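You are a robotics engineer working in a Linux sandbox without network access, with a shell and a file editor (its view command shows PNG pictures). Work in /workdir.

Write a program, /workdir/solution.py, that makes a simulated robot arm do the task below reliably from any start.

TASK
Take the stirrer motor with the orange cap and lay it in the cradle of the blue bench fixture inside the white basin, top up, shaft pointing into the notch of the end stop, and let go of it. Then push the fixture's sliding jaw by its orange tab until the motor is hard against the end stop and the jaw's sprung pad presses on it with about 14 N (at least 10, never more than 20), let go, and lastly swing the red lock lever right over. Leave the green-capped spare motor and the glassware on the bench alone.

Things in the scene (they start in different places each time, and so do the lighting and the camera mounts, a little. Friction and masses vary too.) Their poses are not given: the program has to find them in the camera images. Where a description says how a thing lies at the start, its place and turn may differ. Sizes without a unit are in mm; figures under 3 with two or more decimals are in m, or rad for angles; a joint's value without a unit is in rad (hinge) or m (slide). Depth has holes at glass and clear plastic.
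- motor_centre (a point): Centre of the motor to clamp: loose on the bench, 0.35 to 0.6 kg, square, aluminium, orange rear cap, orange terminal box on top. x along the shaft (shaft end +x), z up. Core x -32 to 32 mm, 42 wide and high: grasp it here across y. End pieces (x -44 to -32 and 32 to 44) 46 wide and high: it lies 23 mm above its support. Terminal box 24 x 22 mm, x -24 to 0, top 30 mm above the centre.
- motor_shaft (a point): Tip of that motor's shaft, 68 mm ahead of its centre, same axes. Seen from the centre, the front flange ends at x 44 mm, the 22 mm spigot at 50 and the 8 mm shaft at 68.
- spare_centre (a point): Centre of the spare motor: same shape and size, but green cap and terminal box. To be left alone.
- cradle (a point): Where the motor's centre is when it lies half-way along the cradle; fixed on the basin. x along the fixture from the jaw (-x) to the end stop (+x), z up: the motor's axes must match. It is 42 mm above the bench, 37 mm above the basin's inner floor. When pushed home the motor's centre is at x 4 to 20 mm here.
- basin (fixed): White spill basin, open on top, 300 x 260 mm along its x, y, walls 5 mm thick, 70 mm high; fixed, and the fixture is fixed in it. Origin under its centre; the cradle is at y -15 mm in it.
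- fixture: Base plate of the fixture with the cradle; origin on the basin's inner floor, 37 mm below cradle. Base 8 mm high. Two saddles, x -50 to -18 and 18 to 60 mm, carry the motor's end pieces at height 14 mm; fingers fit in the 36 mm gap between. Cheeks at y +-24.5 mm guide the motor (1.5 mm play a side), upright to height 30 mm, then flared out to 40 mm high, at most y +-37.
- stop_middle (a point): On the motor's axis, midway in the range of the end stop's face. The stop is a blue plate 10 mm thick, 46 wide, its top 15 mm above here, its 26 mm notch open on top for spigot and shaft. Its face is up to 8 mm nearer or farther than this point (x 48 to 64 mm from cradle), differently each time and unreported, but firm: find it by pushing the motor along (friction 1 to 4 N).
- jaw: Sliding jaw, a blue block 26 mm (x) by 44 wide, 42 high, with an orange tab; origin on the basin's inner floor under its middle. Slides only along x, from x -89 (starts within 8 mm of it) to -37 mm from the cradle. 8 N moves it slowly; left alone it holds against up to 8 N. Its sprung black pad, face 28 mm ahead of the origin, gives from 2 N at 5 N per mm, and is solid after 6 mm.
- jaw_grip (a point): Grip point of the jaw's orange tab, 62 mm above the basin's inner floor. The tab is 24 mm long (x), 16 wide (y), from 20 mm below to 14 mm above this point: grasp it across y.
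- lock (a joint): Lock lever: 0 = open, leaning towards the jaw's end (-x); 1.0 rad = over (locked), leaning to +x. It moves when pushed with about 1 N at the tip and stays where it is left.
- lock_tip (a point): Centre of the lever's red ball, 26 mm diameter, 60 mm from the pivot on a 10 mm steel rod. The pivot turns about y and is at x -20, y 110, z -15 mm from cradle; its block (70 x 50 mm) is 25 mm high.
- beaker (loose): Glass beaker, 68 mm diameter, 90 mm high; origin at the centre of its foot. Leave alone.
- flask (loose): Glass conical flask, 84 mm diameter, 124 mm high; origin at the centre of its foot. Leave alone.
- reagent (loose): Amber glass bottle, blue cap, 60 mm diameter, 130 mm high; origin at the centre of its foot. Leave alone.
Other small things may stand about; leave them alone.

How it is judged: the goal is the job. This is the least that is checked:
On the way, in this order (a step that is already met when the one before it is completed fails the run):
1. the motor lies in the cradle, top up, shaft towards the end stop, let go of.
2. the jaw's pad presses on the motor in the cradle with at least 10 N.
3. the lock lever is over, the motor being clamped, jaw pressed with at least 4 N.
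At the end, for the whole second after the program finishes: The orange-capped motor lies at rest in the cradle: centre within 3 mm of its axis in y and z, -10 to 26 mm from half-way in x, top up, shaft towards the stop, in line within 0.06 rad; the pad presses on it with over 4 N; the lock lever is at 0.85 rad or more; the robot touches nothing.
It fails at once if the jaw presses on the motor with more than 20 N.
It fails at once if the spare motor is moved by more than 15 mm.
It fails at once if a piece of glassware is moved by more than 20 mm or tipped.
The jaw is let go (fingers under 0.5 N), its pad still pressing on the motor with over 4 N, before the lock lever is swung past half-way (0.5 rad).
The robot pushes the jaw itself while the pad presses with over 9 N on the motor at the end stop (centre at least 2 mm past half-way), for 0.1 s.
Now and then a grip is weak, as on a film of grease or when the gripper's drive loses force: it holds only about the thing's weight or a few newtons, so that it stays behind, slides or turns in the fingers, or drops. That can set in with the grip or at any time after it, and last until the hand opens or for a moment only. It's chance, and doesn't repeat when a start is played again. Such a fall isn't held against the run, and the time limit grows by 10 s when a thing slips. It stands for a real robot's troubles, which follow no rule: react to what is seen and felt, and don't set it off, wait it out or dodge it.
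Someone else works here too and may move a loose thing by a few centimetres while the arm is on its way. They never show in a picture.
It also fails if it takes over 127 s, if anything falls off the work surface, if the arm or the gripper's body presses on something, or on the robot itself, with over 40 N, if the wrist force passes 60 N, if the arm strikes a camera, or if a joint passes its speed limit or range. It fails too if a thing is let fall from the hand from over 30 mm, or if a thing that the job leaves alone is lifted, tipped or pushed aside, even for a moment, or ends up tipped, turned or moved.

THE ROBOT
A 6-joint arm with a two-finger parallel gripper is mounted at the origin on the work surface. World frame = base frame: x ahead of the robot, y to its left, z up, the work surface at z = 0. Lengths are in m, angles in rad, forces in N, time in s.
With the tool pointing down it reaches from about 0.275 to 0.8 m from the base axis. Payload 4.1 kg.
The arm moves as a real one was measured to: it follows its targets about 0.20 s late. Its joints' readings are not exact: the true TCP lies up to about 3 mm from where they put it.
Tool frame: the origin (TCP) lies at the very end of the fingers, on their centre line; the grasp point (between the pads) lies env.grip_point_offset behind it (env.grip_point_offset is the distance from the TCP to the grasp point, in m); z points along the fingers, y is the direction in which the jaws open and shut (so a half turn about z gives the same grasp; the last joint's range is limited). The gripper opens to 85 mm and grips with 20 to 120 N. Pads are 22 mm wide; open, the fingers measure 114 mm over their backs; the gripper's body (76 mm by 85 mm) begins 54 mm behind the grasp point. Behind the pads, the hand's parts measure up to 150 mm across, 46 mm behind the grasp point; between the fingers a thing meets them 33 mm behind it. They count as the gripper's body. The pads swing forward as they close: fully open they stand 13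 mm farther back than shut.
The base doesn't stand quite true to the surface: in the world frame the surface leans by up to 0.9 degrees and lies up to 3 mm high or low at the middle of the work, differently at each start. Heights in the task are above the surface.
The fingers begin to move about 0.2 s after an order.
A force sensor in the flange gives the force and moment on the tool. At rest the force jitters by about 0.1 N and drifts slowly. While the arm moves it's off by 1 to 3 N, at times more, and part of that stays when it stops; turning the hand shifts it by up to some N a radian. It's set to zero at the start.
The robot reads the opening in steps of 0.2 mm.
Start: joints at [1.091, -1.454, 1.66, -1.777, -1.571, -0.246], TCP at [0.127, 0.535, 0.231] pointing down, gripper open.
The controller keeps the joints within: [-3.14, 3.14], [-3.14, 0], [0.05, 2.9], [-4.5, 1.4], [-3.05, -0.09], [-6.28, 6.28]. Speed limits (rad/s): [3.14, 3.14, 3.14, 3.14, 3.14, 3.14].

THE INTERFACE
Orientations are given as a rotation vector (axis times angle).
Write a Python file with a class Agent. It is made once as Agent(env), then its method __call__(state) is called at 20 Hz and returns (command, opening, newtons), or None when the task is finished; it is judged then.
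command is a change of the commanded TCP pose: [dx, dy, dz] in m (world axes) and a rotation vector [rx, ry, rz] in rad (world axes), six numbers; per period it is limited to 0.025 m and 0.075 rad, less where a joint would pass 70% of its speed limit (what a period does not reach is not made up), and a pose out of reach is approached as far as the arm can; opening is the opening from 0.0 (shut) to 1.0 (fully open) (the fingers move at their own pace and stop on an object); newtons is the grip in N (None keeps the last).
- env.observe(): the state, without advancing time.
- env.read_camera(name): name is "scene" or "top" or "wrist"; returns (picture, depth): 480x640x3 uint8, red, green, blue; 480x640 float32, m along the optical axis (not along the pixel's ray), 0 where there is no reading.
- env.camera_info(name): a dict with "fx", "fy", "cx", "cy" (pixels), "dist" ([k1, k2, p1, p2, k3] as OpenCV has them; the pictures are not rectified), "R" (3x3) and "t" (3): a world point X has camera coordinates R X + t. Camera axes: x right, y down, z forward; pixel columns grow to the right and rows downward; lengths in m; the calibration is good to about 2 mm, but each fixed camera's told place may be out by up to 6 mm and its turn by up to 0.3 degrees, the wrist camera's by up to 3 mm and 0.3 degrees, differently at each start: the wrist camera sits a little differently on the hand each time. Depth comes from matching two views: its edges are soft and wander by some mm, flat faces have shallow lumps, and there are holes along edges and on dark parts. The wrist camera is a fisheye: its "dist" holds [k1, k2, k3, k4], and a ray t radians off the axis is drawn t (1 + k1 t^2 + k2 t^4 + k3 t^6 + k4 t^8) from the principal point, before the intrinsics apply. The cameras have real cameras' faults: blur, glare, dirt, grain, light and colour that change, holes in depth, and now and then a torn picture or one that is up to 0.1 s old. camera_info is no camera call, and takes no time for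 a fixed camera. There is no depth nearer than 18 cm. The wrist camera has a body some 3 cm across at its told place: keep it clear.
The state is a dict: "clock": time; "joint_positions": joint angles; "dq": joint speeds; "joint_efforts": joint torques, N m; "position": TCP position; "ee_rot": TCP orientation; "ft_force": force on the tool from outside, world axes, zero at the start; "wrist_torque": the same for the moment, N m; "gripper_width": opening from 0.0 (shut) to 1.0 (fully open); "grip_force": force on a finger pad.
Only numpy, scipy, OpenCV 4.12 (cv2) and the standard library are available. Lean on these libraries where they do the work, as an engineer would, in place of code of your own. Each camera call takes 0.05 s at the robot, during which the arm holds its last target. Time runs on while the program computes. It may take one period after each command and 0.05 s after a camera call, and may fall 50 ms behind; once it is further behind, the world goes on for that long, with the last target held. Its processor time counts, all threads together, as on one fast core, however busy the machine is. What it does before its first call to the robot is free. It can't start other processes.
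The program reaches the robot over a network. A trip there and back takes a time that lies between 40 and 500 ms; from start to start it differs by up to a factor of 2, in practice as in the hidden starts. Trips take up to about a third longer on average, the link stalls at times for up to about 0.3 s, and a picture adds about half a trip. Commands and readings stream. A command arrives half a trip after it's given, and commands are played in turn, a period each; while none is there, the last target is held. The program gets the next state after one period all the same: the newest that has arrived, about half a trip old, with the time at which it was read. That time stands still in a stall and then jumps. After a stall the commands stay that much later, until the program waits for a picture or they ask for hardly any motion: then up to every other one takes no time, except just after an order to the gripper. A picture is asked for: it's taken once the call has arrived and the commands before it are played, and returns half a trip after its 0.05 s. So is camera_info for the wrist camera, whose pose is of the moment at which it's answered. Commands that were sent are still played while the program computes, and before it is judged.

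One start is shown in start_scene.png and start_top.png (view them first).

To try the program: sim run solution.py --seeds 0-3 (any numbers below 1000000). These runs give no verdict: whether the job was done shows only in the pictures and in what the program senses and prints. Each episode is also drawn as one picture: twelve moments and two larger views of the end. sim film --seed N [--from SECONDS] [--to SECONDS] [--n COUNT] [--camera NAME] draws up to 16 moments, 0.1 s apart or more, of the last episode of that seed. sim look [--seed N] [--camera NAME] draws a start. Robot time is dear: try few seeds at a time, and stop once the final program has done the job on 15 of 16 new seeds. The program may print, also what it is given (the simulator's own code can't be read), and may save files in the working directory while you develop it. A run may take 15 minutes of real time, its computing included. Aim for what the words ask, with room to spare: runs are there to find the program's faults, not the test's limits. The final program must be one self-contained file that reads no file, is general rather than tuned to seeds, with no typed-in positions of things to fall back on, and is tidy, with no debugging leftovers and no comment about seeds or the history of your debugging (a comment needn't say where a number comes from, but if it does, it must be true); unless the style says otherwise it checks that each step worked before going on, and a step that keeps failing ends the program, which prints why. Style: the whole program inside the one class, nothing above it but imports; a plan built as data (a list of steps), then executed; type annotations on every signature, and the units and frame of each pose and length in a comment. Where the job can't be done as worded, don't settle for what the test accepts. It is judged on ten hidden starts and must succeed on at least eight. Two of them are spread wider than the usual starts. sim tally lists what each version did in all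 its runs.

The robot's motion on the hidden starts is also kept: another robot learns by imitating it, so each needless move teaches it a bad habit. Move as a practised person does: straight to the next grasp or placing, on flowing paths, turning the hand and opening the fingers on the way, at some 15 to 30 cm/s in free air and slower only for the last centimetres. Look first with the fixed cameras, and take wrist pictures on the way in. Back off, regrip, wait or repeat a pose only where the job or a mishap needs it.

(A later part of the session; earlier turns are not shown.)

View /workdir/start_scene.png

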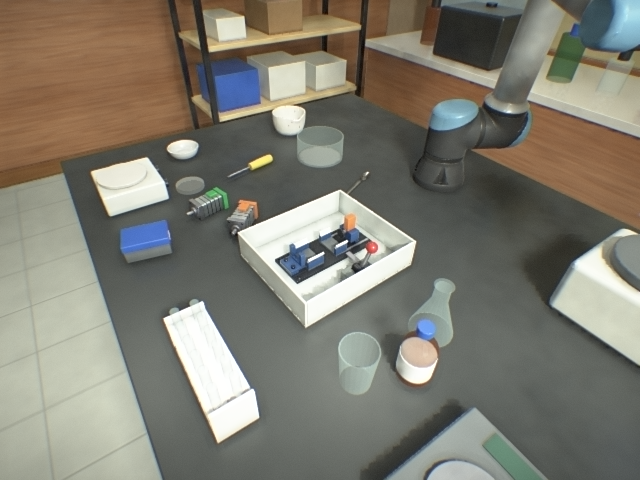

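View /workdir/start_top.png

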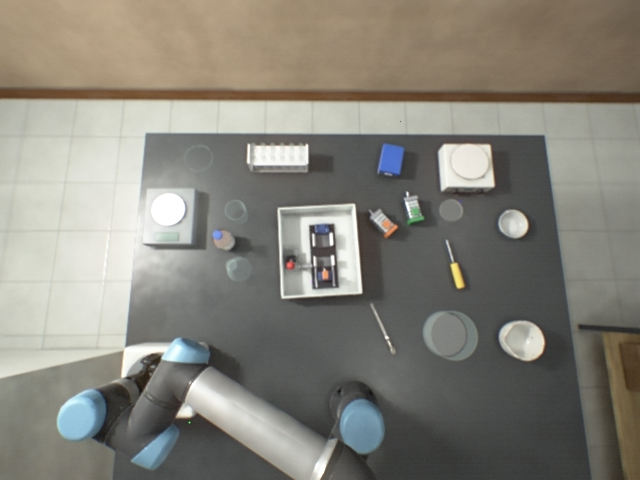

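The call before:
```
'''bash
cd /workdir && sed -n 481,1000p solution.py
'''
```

```text
                spots.append(self.cradle @ spot)
                merits.append(min(space, self._room(spots[-1] @ hand, self.grasp.width + 0.009), 0.004))
                if merits[-1] >= 0.004:
                    break
        return spots[np.argmax(merits)]

    # ----------------------------------------------------------------- motion

    def _order(self, target: np.ndarray) -> Order:
        """The command that takes the commanded TCP pose to `target` (world)."""
        turn = Rotation.from_matrix(target[:3, :3] @ self.target[:3, :3].T).as_rotvec()
        command = np.concatenate([target[:3, 3] - self.target[:3, 3], turn])
        self.target = target
        return command, self.gap / self.FULL_GAP, self.grip

    def _move(self, legs: Sequence[Leg]) -> Generator:
        """Follows straight legs, each speeding up while the one before slows down."""
        origin = pose = self.target
        strokes, end, ramp_before = [], 0, 0
        for leg in legs:
            shift = leg.goal[:3, 3] - pose[:3, 3]
            turn = Rotation.from_matrix(leg.goal[:3, :3] @ pose[:3, :3].T).as_rotvec()
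            cruise = max(np.linalg.norm(shift) / leg.speed, np.linalg.norm(turn) / self.TURN_RATE, self.PERIOD)
            ramp = max(0.2, min(leg.speed / self.ACCELERATION, np.sqrt(cruise * leg.speed / self.ACCELERATION)))
            ramp = round(ramp / self.PERIOD)
            rates = np.convolve(np.ones(max(int(np.ceil(cruise / self.PERIOD)), ramp)), np.hanning(ramp + 2)[1:-1])
            begin = end - min(ramp, ramp_before)
            strokes.append((begin, end, np.cumsum(rates) / rates.sum(), shift, turn, leg.gap))
            pose, end, ramp_before = leg.goal, begin + len(rates), ramp
        for tick in range(end):
            pose = origin.copy()
            for begin, alone, progress, shift, turn, gap in strokes:
                if tick >= begin:
                    share = progress[min(tick - begin, len(progress) - 1)]
                    pose[:3, 3] += share * shift
                    pose[:3, :3] = Rotation.from_rotvec(share * turn).as_matrix() @ pose[:3, :3]
                if tick == alone and gap is not None:
                    self.gap = gap
            yield self._order(pose)

    def _transit(self, start: np.ndarray, goal: np.ndarray) -> list[Leg]:
        """Legs between two TCP poses (world): straight, but bowed outwards if that runs too near the base."""
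        line = (goal - start)[:3, 3]
        share = np.clip(-(start[:2, 3] @ line[:2]) / (line[:2] @ line[:2] + 1e-9), 0, 1)
        nearest = self._shifted(start, share * line)
        radius = np.linalg.norm(nearest[:2, 3])
        poses = [goal]
        if 0 < share < 1 and radius < self.INNER_REACH:
            turn = Rotation.from_matrix(goal[:3, :3] @ start[:3, :3].T).as_rotvec()
            nearest[:3, :3] = Rotation.from_rotvec(share * turn).as_matrix() @ start[:3, :3]
            nearest[:2, 3] *= (self.INNER_REACH + 0.03) / radius
            poses.insert(0, nearest)
        return [self.Leg(pose, self.FAST, self.MOTOR_GAP) for pose in poses]

    def _touch(self, direction: np.ndarray, reach: float, zero: np.ndarray, lead: float = 0.0014) -> Generator:
        """Creeps on by at most `reach` (m) along a world direction; returns whether it met something.

        `zero` is the force reading in free air (N, world axes). The command leads the measured
        hand by only `lead` (m), so that late readings cannot build up force.
        """
        origin, travel = self.target, 0.0
        for _ in range(160):
            reached = (self._hand()[:3, 3] - origin[:3, 3]) @ direction
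            resistance = (zero - self._force(2)) @ direction
            if resistance > (4.0 if reached > -0.004 else 12.0):
                yield self._order(self._shifted(origin, reached * direction))
                return True
            if reached > reach - 0.0005:
                break
            travel = max(travel, min(travel + 0.0005, reached + lead, reach))
            yield self._order(self._shifted(origin, travel * direction))
        return False

    def _close(self, newtons: float, width: float) -> Generator:
        """Closes the fingers; returns whether they got a firm grip on something `width` (m) wide."""
        self.gap, self.grip = 0.0, newtons
        touching: set = set()       # times of the readings with the fingers at that width
        for _ in range(40):
            if self.state["grip_force"] > 0.6 * newtons:
                return self._holds(width)
            if self._holds(width):
                touching.add(self.state["clock"])
            if len(touching) > 7 or self._width() < 0.004:
                break
            yield self._order(self.target)
        return False

    def _release(self, gap: float) -> Iterator[Order]:
        """Opens the fingers to `gap` (m), ahead of the next move by the time they need to let go."""
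        self.gap = gap
        for _ in range(3 + int(np.ceil(abs(gap - self._width()) / 0.010))):
            yield self._order(self.target)

    def _arrive(self) -> Iterator[Order]:
        """Lets the lagging arm come near its target."""
        for tick in range(30):
            if tick >= 4 and np.linalg.norm((self._hand() - self.target)[:3, 3]) < 0.006 and self._turning() < 0.2:
                break
            yield self._order(self.target)

    def _look(self) -> Generator:
        """Returns a wrist picture taken with the arm as good as still."""
        yield from self._arrive()
        view = self._picture("wrist")
        if self._turning() > 0.015:
            view = self._picture("wrist")
        if self.state["grip_force"] < 1 and np.linalg.norm((view.hand - self.target)[:3, 3]) > 0.003:
            self.target = view.hand         # the controller fell short of a command and does not make it up
        return view

    # ---------------------------------------------------------------- feeling

    def _hand(self) -> np.ndarray:
        """Measured TCP pose."""
        return self._frame(self.state["position"], self.state["ee_rot"])

    def _turning(self) -> float:
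        """Speed of the fastest joint, rad/s."""
        return np.abs(self.state["dq"]).max()

    def _width(self) -> float:
        """Measured gap between the pads, m."""
        return self.state["gripper_width"] * self.FULL_GAP

    def _holds(self, width: float) -> bool:
        """Whether the fingers stand on something `width` (m) wide."""
        return abs(self._width() - width) < 0.006

    def _force(self, count: int = 4) -> np.ndarray:
        """Mean of the latest force readings, N, world axes."""
        return np.mean(list(self.forces)[-count:], axis=0)

    # ----------------------------------------------------------------- seeing

    def _picture(self, camera: str) -> View:
        colour, depth = self.env.read_camera(camera)
        self.state = self.env.observe()
        if camera == "wrist":
            lens, pose = self.lens, self._hand() @ self.mount
        else:
            lens = self.env.camera_info(camera)
            pose = self._camera_pose(lens)
        return self._view(colour, depth, lens, pose)

    def _view(self, colour: np.ndarray, depth: np.ndarray, lens: dict, pose: np.ndarray) -> View:
        red, green, blue = cv2.split(colour.astype(np.float32))
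        white = np.percentile(green[120:360:4, 160:480:4], 97) + 10
        planes = np.stack([(red + green + blue) / 3, red - 0.7 * green - 0.3 * blue,
                           red - green - np.abs(green - blue)]) / np.float32(white)
        matrix = np.array([[lens["fx"], 0, lens["cx"]], [0, lens["fy"], lens["cy"]], [0, 0, 1]])
        return self.View(planes, depth, matrix, np.array(lens["dist"], float), pose, self._hand())

    def _camera_pose(self, lens: dict) -> np.ndarray:
        return np.linalg.inv(self._frame(lens["t"], Rotation.from_matrix(lens["R"]).as_rotvec()))

    def _project(self, view: View, points: np.ndarray) -> np.ndarray:
        """Pixels (..., 2) of world points (..., 3)."""
        if points.size == 0:
            return points[..., :2]
        local = self._apply(np.linalg.inv(view.pose), points.reshape(-1, 3))
        local[:, 2] = np.maximum(local[:, 2], 1e-3)
        if len(view.dist) == 4:
            pixels = cv2.fisheye.distortPoints((local[:, :2] / local[:, 2:])[None], view.matrix, view.dist)
        else:
            pixels = cv2.projectPoints(local, np.zeros(3), np.zeros(3), view.matrix, view.dist)[0]
        return pixels.reshape(*points.shape[:-1], 2)

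    def _cloud(self, view: View) -> np.ndarray:
        """World point of each pixel of a fixed camera."""
        rows, columns = np.indices(view.depth.shape, np.float32)
        rays = cv2.undistortPoints(np.dstack([columns, rows]).reshape(-1, 1, 2), view.matrix, view.dist)
        rays = np.dstack([rays.reshape(*rows.shape, 2), np.ones_like(rows)])
        return self._apply(view.pose, rays * view.depth[..., None])

    def _bench(self, points: np.ndarray) -> np.ndarray:
        """Pose of the bench's surface under the robot's base, from world points."""
        points = points[np.abs(points[:, 2]) < 0.025][::10]
        terms = np.column_stack([points[:, :2], np.ones(len(points))])
        flat = np.ones(len(points), bool)
        for tolerance in (0.010, 0.005, 0.004, 0.004):
            plane = np.linalg.lstsq(terms[flat], points[flat, 2], rcond=None)[0]
            flat = np.abs(terms @ plane - points[:, 2]) < tolerance
        return self._frame((0, 0, plane[2]), (plane[1], -plane[0], 0))

    def _locate_motor(self, view: View, points: np.ndarray) -> Optional[np.ndarray]:
        """Pose of the orange-capped motor, however it lies, from a fixed camera's points; cradle frame."""
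        height = points[..., 2] - self.BASIN_MIDDLE[2]
        new = self.overview.depth - view.depth > 0.010
        mask = (view.depth > 0) & (height > 0.026) & (height < 0.135) & (new | ~self._in_basin(points))
        mask = cv2.morphologyEx(cv2.medianBlur(mask.astype(np.uint8), 3), cv2.MORPH_OPEN, np.ones((3, 3), np.uint8))
        count, labels, stats, _ = cv2.connectedComponentsWithStats(mask)
        best, best_peak = None, 0.0
        for label in range(1, count):
            if not 100 < stats[label, cv2.CC_STAT_AREA] < 1500:
                continue
            blob = (labels == label) & (view.depth > 0)
            tint = view.planes[self.ORANGE][blob]
            grey, peak = np.percentile(tint, (50, 92))
            if peak > max(grey + 0.07, best_peak):
                pose, misfit = self._fit_motor(points[blob], tint > grey + 0.6 * (peak - grey))
                if misfit < 0.006:
                    best, best_peak = pose, peak
        if best is not None and best[2, 2] > 0.95 and best[2, 3] < self.BASIN_MIDDLE[2] + self.MOTOR_Z + 0.009:
            floor = 0.005 if self._in_basin(best[:3, 3]) else 0.0       # it lies flat: level it
            best = self._frame((*best[:2, 3], self.BASIN_MIDDLE[2] + floor + self.MOTOR_Z),
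                               (0, 0, np.arctan2(best[1, 0], best[0, 0])))
        return best

    def _surroundings(self, view: View, points: np.ndarray, motor: np.ndarray) -> np.ndarray:
        """The bench and what stands on it, less the motor and the basin's parts; m, cradle frame."""
        bench = self.BASIN_MIDDLE[2]
        glass = cv2.morphologyEx((view.depth == 0).astype(np.uint8), cv2.MORPH_OPEN, np.ones((9, 9), np.uint8)) > 0
        eye = self._apply(np.linalg.inv(self.overview_cradle), view.pose[:3, 3])
        rays = self._apply(np.linalg.inv(self.overview_cradle),
                           self._cloud(view._replace(depth=np.ones_like(view.depth)))[glass]) - eye
        dishes = eye + rays * (bench + 0.018 - eye[2]) / rays[:, 2:]    # glass has no depth: take it for a dish
        points = np.vstack([points[view.depth > 0], dishes])
        points = points[(np.abs(points[:, :2]).max(axis=1) < 0.7) & (np.abs(points[:, 2] - bench - 0.07) < 0.09)]
        mine = np.linalg.norm(points - motor[:3, 3], axis=1) < 0.1
        mine[mine] = self._distance(self._apply(np.linalg.inv(motor), points[mine]), self.MOTOR_BODY) < 0.012
        inside = self._in_basin(points)
        points[mine | inside | (points[:, 2] < bench + 0.008), 2] = bench
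        points[inside, 2] += 0.005
        return points

    def _fit_motor(self, points: np.ndarray, orange: np.ndarray) -> tuple[np.ndarray, float]:
        """Motor pose, in the points' frame, that best explains them, and its misfit (m)."""
        middle = points.mean(axis=0)
        axis = np.linalg.svd(points - middle, full_matrices=False)[2][0]
        axis *= np.sign(axis @ (middle - points[orange].mean(axis=0)))
        side = np.cross((0, 0, 1), axis)
        side /= np.linalg.norm(side)
        upright = np.eye(4)
        upright[:3] = np.column_stack([axis, side, np.cross(axis, side), middle])
        upright = upright @ self._frame((0, 0, -0.019))
        step = max(1, len(points) // 150)
        points, orange = points[::step], orange[::step]

        def misfits(change: np.ndarray, guess: np.ndarray) -> np.ndarray:
            local = self._apply(np.linalg.inv(guess @ self._frame(change[:3], change[3:])), points)
            return np.where(orange, self._distance(local, self.MOTOR_BODY[:2]),
                            self._distance(local, self.MOTOR_BODY))

        results = []
        for roll in np.arange(4) * np.pi / 2:
            guess = upright @ self._frame(turn=(roll, 0, 0))
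            fit = least_squares(misfits, np.zeros(6), args=(guess,), loss="soft_l1", f_scale=0.003,
                                x_scale=[0.003] * 3 + [0.05] * 3, max_nfev=10)
            results.append((guess @ self._frame(fit.x[:3], fit.x[3:]), float(np.sqrt(np.mean(fit.fun ** 2)))))
        return results[np.argmin([misfit for _, misfit in results])]

    def _sight_bench(self, view: View) -> float:
        """By how much (m) the wrist camera's depth has the bench round the motor higher than thought."""
        spread = np.linspace(-0.1, 0.1, 21)
        points = np.array(list(product(spread, spread, [0.0]))) + (np.linalg.inv(self.cradle) @ self.motor)[:3, 3]
        points[:, 2] = self.BASIN_MIDDLE[2]
        points = self._apply(self.cradle, points[~self._in_basin(points)])
        pixels = self._project(view, points[None]).astype(np.float32)
        depths = cv2.remap(view.depth, pixels, None, cv2.INTER_NEAREST)[0]
        rays = points - view.pose[:3, 3]
        rises = (depths / (rays @ view.pose[:3, 2]) - 1) * (rays @ self.cradle[:3, 2])
        rises = rises[np.abs(rises) < 0.016]
        return float(np.median(rises)) if len(rises) > 20 else 0.0

    def _sight_cradle(self, view: View) -> Fit:
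        """The cradle in a wrist picture."""
        guess = self._search(view, self.BASIN, self.cradle, 0.004, {0: 0.024, 1: 0.024})[0]
        return self._align(view, self.BASIN, guess, (0.01, 0.01, 0.005, 0.005, 0.005, 0.02))

    def _sight_held(self, view: View) -> Fit:
        """The motor in the fingers: as it was grasped, unless it has clearly slid or turned."""
< truncated lines 272-273 >
... 0.001, {0: 0.001, 1: 0.005, 2: 0.001})[0]
        firm = self._align(view, self.MOTOR, guess, (0.001, 0.005, 0.0006, 0.003, 0.005, 0.003))
        if firm.quality > 0.5:
            return firm
        guesses = self._search(view, self.MOTOR, firm.pose @ self._frame((0, 0, -0.012)), 0.003,
                               {0: 0.006, 1: 0.003, 2: 0.015, 4: 0.7})
        slipped = self._best_fit(view, guesses[:4], (0.005, 0.005, 0.006, 0.003, 0.08, 0.003))
        return slipped if slipped.quality > 0.4 and slipped.evidence > 1.25 * firm.evidence + 8 else firm

    def _sight_laid(self, view: View) -> Fit:
        """The motor where it should be lying in the cradle."""
        guess = self._search(view, self.MOTOR, self.cradle, 0.002, {0: 0.024, 1: 0.004, 2: 0.004})[0]
        return self._align(view, self.MOTOR, guess, (0.005, 0.003, 0.003, 0.02, 0.03, 0.03))

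    def _sight_jaw(self, view: View) -> float:
        """The jaw's place along the cradle (m); that of the hand if the tab is not seen."""
        hand_x = self._apply(np.linalg.inv(self.cradle), view.hand[:3, 3])[0]
        guess = self._search(view, self.TAB, self.cradle @ self._frame((hand_x - 0.012, 0, 0)), 0.002, {0: 0.02})[0]
        fit = self._align(view, self.TAB, guess, (0.005, 0.002, 0.0005, 0.001, 0.001, 0.001))
        return float((np.linalg.inv(self.cradle) @ fit.pose)[0, 3] if fit.quality > 0.3 else hand_x)

    def _is_orange(self, view: View, motor: np.ndarray) -> bool:
        """Whether the motor seen at this world pose has an orange cap, not the spare's green one."""
        points = np.array([[(x, y, 0.022) for y in (-0.016, 0.0, 0.016)] for x in (-0.038, -0.012, 0.012)])
        tints = self._sample(cv2.blur(view.planes[self.ORANGE], (5, 5)),
                             self._project(view, self._apply(self._upper_face(motor), points)))
        return tints[:2].max() > np.median(tints[2]) + 0.06

    def _lever_lean(self, view: View) -> Optional[float]:
        """The lever's lean from upright (rad, positive towards the end stop), None if it is not seen."""
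        leans = np.linspace(-0.9, 0.9, 181)
        pixels = self._project(view, self._apply(self.cradle, np.array([self._ball(lean) for lean in leans])))
        redness = self._sample(cv2.GaussianBlur(view.planes[self.RED], (0, 0), 2.0), pixels[None])[0]
        return float(leans[redness > 0.5 * redness.max()].mean()) if redness.max() > 0.1 else None

    def _edges(self, view: View, shape: Shape, pose: np.ndarray) -> tuple[np.ndarray, ...]:
        """Samples of the edges seen of `shape` at `pose`.

        Returns their places (own frame), their normals in the picture (pointing into their box),
        their picture planes and their signs of contrast.
        """
        eye = self._apply(np.linalg.inv(pose), view.pose[:3, 3])
        fitted = [look is not None for look in shape.looks]
        boxes, looks = shape.boxes[fitted], np.array([look for look in shape.looks if look])
        ends = boxes[:, self.BOX_EDGES, np.arange(3)]                 # box, edge, end, axis
        sizes = boxes[:, 1] - boxes[:, 0]
        has_area = np.roll(sizes, 1, axis=1) * np.roll(sizes, 2, axis=1) > 0
        grazing = 0.08 * np.linalg.norm(eye - boxes.mean(axis=1), axis=1)[:, None, None]
        facing = (np.stack([boxes[:, 0] - eye, eye - boxes[:, 1]], axis=1) > grazing) & has_area[:, None]
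        facing = facing[:, self.BOX_EDGES[:, 0], np.arange(3)]        # box, edge, axis
        faces = np.sum(facing & (self.BOX_EDGES[:, 0] == self.BOX_EDGES[:, 1]), axis=2)
        box, edge = np.nonzero((faces == 1) | ((faces == 2) & (looks[:, 1:] == 0)))
        first, last = ends[box, edge].transpose(1, 0, 2)
        angles = np.arctan2(np.linalg.norm(np.cross(first - eye, last - eye), axis=1),
                            np.sum((first - eye) * (last - eye), axis=1))
        counts = (angles * view.matrix[0, 0] / shape.spacing).astype(int)
        table = np.repeat(np.hstack([first, last - first, boxes.mean(axis=1)[box], looks[box]]), counts, axis=0)
        table[:, :3] += table[:, 3:6] * np.concatenate([(np.arange(n) + 0.5) / max(n, 1) for n in counts])[:, None]
        blockers = [(pose, shape.solids), (view.hand, self._hand_boxes(self._width()))]
        if shape is self.BASIN:
            blockers.append((self.motor, self.MOTOR_BODY + [[-0.003], [0.003]]))
        for frame, boxes in blockers:
            table = table[~self._hidden(view, self._apply(pose, table[:, :3]), frame, boxes)]
        places, tangents, middles = table[:, :3], table[:, 3:6], table[:, 6:9]
        pixels, along, inward = self._project(view, self._apply(pose, np.stack(
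            [places, places + 0.01 * tangents, places + 0.01 * (middles - places)])))
        normals = (along - pixels)[:, ::-1] * (1, -1)
        normals /= np.linalg.norm(normals, axis=1, keepdims=True) + 1e-12
        normals *= np.sign(np.sum(normals * (inward - pixels), axis=1))[:, None]
        return places, normals, table[:, 9].astype(int), table[:, 10]

    def _hidden(self, view: View, points: np.ndarray, frame: np.ndarray, boxes: np.ndarray) -> np.ndarray:
        """Which world points the camera cannot see for `boxes` (m, in `frame`)."""
        inverse = np.linalg.inv(frame)
        eye = self._apply(inverse, view.pose[:3, 3])
        rays = self._apply(inverse, points) - eye + 1e-12
        crossings = (boxes + [[0.0002], [-0.0002]] - eye) / rays[:, None, None]
        enter, leave = crossings.min(axis=2).max(axis=2), crossings.max(axis=2).min(axis=2)
        return np.any((enter < leave) & (enter < 1) & (leave > 0), axis=1)

    def _search(self, view: View, shape: Shape, pose: np.ndarray, step: float,
                spans: dict[int, float]) -> list[np.ndarray]:
        """Poses on a grid round `pose` at which the shape's edges match the picture, best first.

        `spans` gives the grid's half-width per axis of the shape's frame: 0 to 2 are shifts (m),
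        3 to 5 turns (rad). `step` (m) is how far an edge moves from one grid point to the next.
        """
        steps = [step] * 3 + [step / 0.045] * 3
        axes = [np.arange(-round(spans.get(k, 0) / steps[k]), round(spans.get(k, 0) / steps[k]) + 1) * steps[k]
                for k in range(6)]
        shifts = np.array(list(product(*axes[:3]))) @ pose[:3, :3].T
        blur = max(1.0, 0.5 * step * view.matrix[0, 0] / np.linalg.norm(pose[:3, 3] - view.pose[:3, 3]))
        slopes = []
        for plane in view.planes[:2]:
            smooth = cv2.GaussianBlur(plane, (0, 0), blur)
            slopes += [cv2.Sobel(smooth, -1, 1, 0, scale=blur / 8), cv2.Sobel(smooth, -1, 0, 1, scale=blur / 8)]
        slopes = cv2.merge(slopes)
        poses, merits = [pose], [-np.inf]
        for turn in product(*axes[3:]):
            turned = pose @ self._frame(turn=turn)
            places, normals, planes, signs = (part[::2] for part in self._edges(view, shape, turned))
            if len(places) < 10:
                continue
            found = self._sample(slopes, self._project(view, self._apply(turned, places) + shifts[:, None]))
            found = np.where((planes == self.BRIGHT)[:, None], found[..., :2], found[..., 2:])
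            across = np.sum(found * normals, axis=2)
            across = np.where(signs == 0, np.abs(across), across * signs)
            scores = (across / (np.linalg.norm(found, axis=2) + 0.04)).sum(axis=1) / np.sqrt(len(places))
            poses.append(self._shifted(turned, shifts[scores.argmax()]))
            merits.append(scores.max())
        return [poses[k] for k in np.argsort(merits)[::-1]]

    def _best_fit(self, view: View, guesses: Sequence[np.ndarray], doubts: Sequence[float]) -> Fit:
        """The best-founded fit of the motor from several first guesses."""
        return max((self._align(view, self.MOTOR, guess, doubts) for guess in guesses), key=attrgetter("evidence"))

    def _align(self, view: View, shape: Shape, guess: np.ndarray, doubts: Sequence[float]) -> Fit:
        """Fits the shape's edges to the picture.

        `doubts` is how far `guess` may be out: three shifts (m) and three turns (rad), own frame.
        """
        smooth = [cv2.GaussianBlur(plane, (0, 0), 0.9) for plane in view.planes[:2]]

        def posed(change: np.ndarray) -> np.ndarray:
            return guess @ self._frame(*np.split(change * doubts, 2))

        def misses(change: np.ndarray) -> np.ndarray:
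            return np.sum((self._project(view, self._apply(posed(change), places)) - found) * normals, axis=1)

        def residuals(change: np.ndarray) -> np.ndarray:
            miss = misses(change)
            return np.concatenate([0.5 * weights * miss / np.sqrt(1 + np.abs(miss) / (0.2 * reach)), change])

        change = np.zeros(6)
        for reach in (6.0, 4.0, 2.5, 2.0):      # pixels
            places, normals, planes, signs = self._edges(view, shape, posed(change))
            if len(places) < 15:
                return self.Fit(guess, 0.0, 0.0)
            pixels = self._project(view, self._apply(posed(change), places))
            offsets = np.linspace(-reach, reach, 41)
            line = pixels[:, None] + normals[:, None] * offsets[:, None]
            half = 0.75 * normals[:, None]
            rises = [self._sample(plane, line + half) - self._sample(plane, line - half) for plane in smooth]
            rise = np.where((planes == self.BRIGHT)[:, None], *rises)
            rise = np.where(signs[:, None] == 0, np.abs(rise), rise * signs[:, None])
            peak = rise.argmax(axis=1)
            found = line[np.arange(len(line)), peak]
            weights = np.clip(rise.max(axis=1) / 0.08, 0, 1) * (peak > 0) * (peak < len(offsets) - 1)
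            change = least_squares(residuals, change, max_nfev=6).x
        hits = weights * np.exp(-misses(change) ** 2)
        return self.Fit(posed(change), hits.mean(), np.sum(hits - 0.2))

    @staticmethod
    def _sample(image: np.ndarray, pixels: np.ndarray) -> np.ndarray:
        return cv2.remap(image, pixels.astype(np.float32), None, cv2.INTER_LINEAR)

    # --------------------------------------------------------------- geometry

    def _room(self, hand: np.ndarray, gap: float) -> float:
        """Clearance (m) of the hand at a world pose, its pads `gap` (m) apart, from all but the motor."""
        points = self._apply(np.linalg.inv(hand) @ self.cradle, np.vstack([self.structure, self.clutter]))
        points = points[np.all(np.abs(points - (0, 0, -0.18)) < (0.075, 0.085, 0.19), axis=1)]
        # Tool frame: the gripper's body and the arm's wrist.
        body = np.array([[(-38, -43, -170), (38, 43, -72)], [(-65, -65, -360), (65, 65, -170)]]) / 1000
        return float(self._distance(points, np.vstack([self._hand_boxes(gap), body])).min(initial=0.01))

    def _hand_boxes(self, gap: float) -> np.ndarray:
        """Boxes round pads, links, knuckles and palm, with the pads `gap` (m) apart; m, tool frame."""
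        pad = 500 * gap     # mm from the middle
        right = np.array([[(-11, pad, -46), (11, pad + 14.5, 0)],
                          [(-20, pad - 2, -110), (20, pad + 14.5, -41)],
                          [(-14, pad, -110), (14, pad + 33, -46)],
                          [(-20, 0, -130), (20, 70, -75)]]) / 1000
        left = np.sort(right * (1, -1, 1), axis=1)
        return np.vstack([right, left])

    def _ball(self, lean: float) -> np.ndarray:
        """Centre of the lever's ball at `lean` (rad from upright); m, cradle frame."""
        return self.PIVOT + self.LEVER_LENGTH * np.array([np.sin(lean), 0.0, np.cos(lean)])

    def _tool_at(self, x: float, y: float, z: float) -> np.ndarray:
        """World pose of the TCP pointing down at a point given in the cradle frame (m)."""
        return self.cradle @ self._frame((x, y, z)) @ self.DOWN @ self._frame((0, -self.sight_y, 0))

    def _height(self, pose: np.ndarray) -> float:
        """Height (m) of a world pose above the bench."""
        return self._apply(np.linalg.inv(self.cradle), pose[:3, 3])[2] - self.BASIN_MIDDLE[2]

    def _at_height(self, pose: np.ndarray, height: float) -> np.ndarray:
        """`pose` raised or lowered to `height` (m) above the bench."""
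        return self._shifted(pose, (height - self._height(pose)) * self.cradle[:3, 2])

    def _in_basin(self, points: np.ndarray) -> np.ndarray:
        """Which points (m, cradle frame) are over the basin or the blurred edge of its walls."""
        return np.all(np.abs(points - self.BASIN_MIDDLE)[..., :2] < (0.158, 0.138), axis=-1)

    def _on_bench(self, motor: np.ndarray) -> bool:
        """Whether a motor at this world pose lies top up on the bench, outside the basin."""
        local = np.linalg.inv(self.cradle) @ motor
        return not self._in_basin(local[:3, 3]) and local[2, 2] > 0.99 and self._height(motor) < 0.035

    def _in_cradle(self, motor: np.ndarray) -> bool:
        """Whether a motor at this world pose lies in the cradle, top up, shaft towards the end stop."""
        local = np.linalg.inv(self.cradle) @ motor
        return np.all(np.abs(local[:3, 3]) < (0.026, 0.004, 0.004)) and min(local[0, 0], local[2, 2]) > np.cos(0.08)

    def _upper_face(self, motor: np.ndarray) -> np.ndarray:
        """The motor's world pose, rolled by quarter turns until z leaves through its uppermost face."""
        quarters = np.round(np.arctan2(-motor[2, 1], motor[2, 2]) / (np.pi / 2))
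        return motor @ self._frame(turn=(quarters * np.pi / 2, 0, 0))

    @staticmethod
    def _lattice(boxes: np.ndarray) -> np.ndarray:
        """Points that fill the boxes, at most 5 mm apart; m, the boxes' frame."""
        grids = [np.meshgrid(*(np.linspace(low, high, int(np.ceil((high - low) / 0.005)) + 1) for low, high in box.T))
                 for box in boxes]
        return np.vstack([np.stack(grid, axis=-1).reshape(-1, 3) for grid in grids])

    @staticmethod
    def _frame(place: Sequence[float] = (0, 0, 0), turn: Sequence[float] = (0, 0, 0)) -> np.ndarray:
        """Pose from a position (m) and a rotation vector (rad)."""
        pose = np.eye(4)
        pose[:3, :3], pose[:3, 3] = cv2.Rodrigues(np.array(turn, float))[0], place
        return pose

    @staticmethod
    def _shifted(pose: np.ndarray, shift: np.ndarray) -> np.ndarray:
        """`pose` moved by `shift` (m, world axes)."""
        pose = pose.copy()
        pose[:3, 3] += shift
        return pose

    @staticmethod
    def _apply(pose: np.ndarray, points: np.ndarray) -> np.ndarray:
        return points @ pose[:3, :3].T + pose[:3, 3]

    @staticmethod
    def _distance(points: np.ndarray, boxes: np.ndarray) -> np.ndarray:
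        """Distance (m, negative inside) from each point to the nearest box of the same frame."""
        beyond = np.maximum(boxes[:, 0] - points[:, None], points[:, None] - boxes[:, 1])
        return (np.linalg.norm(np.maximum(beyond, 0), axis=2) + np.minimum(beyond.max(axis=2), 0)).min(axis=1)
```

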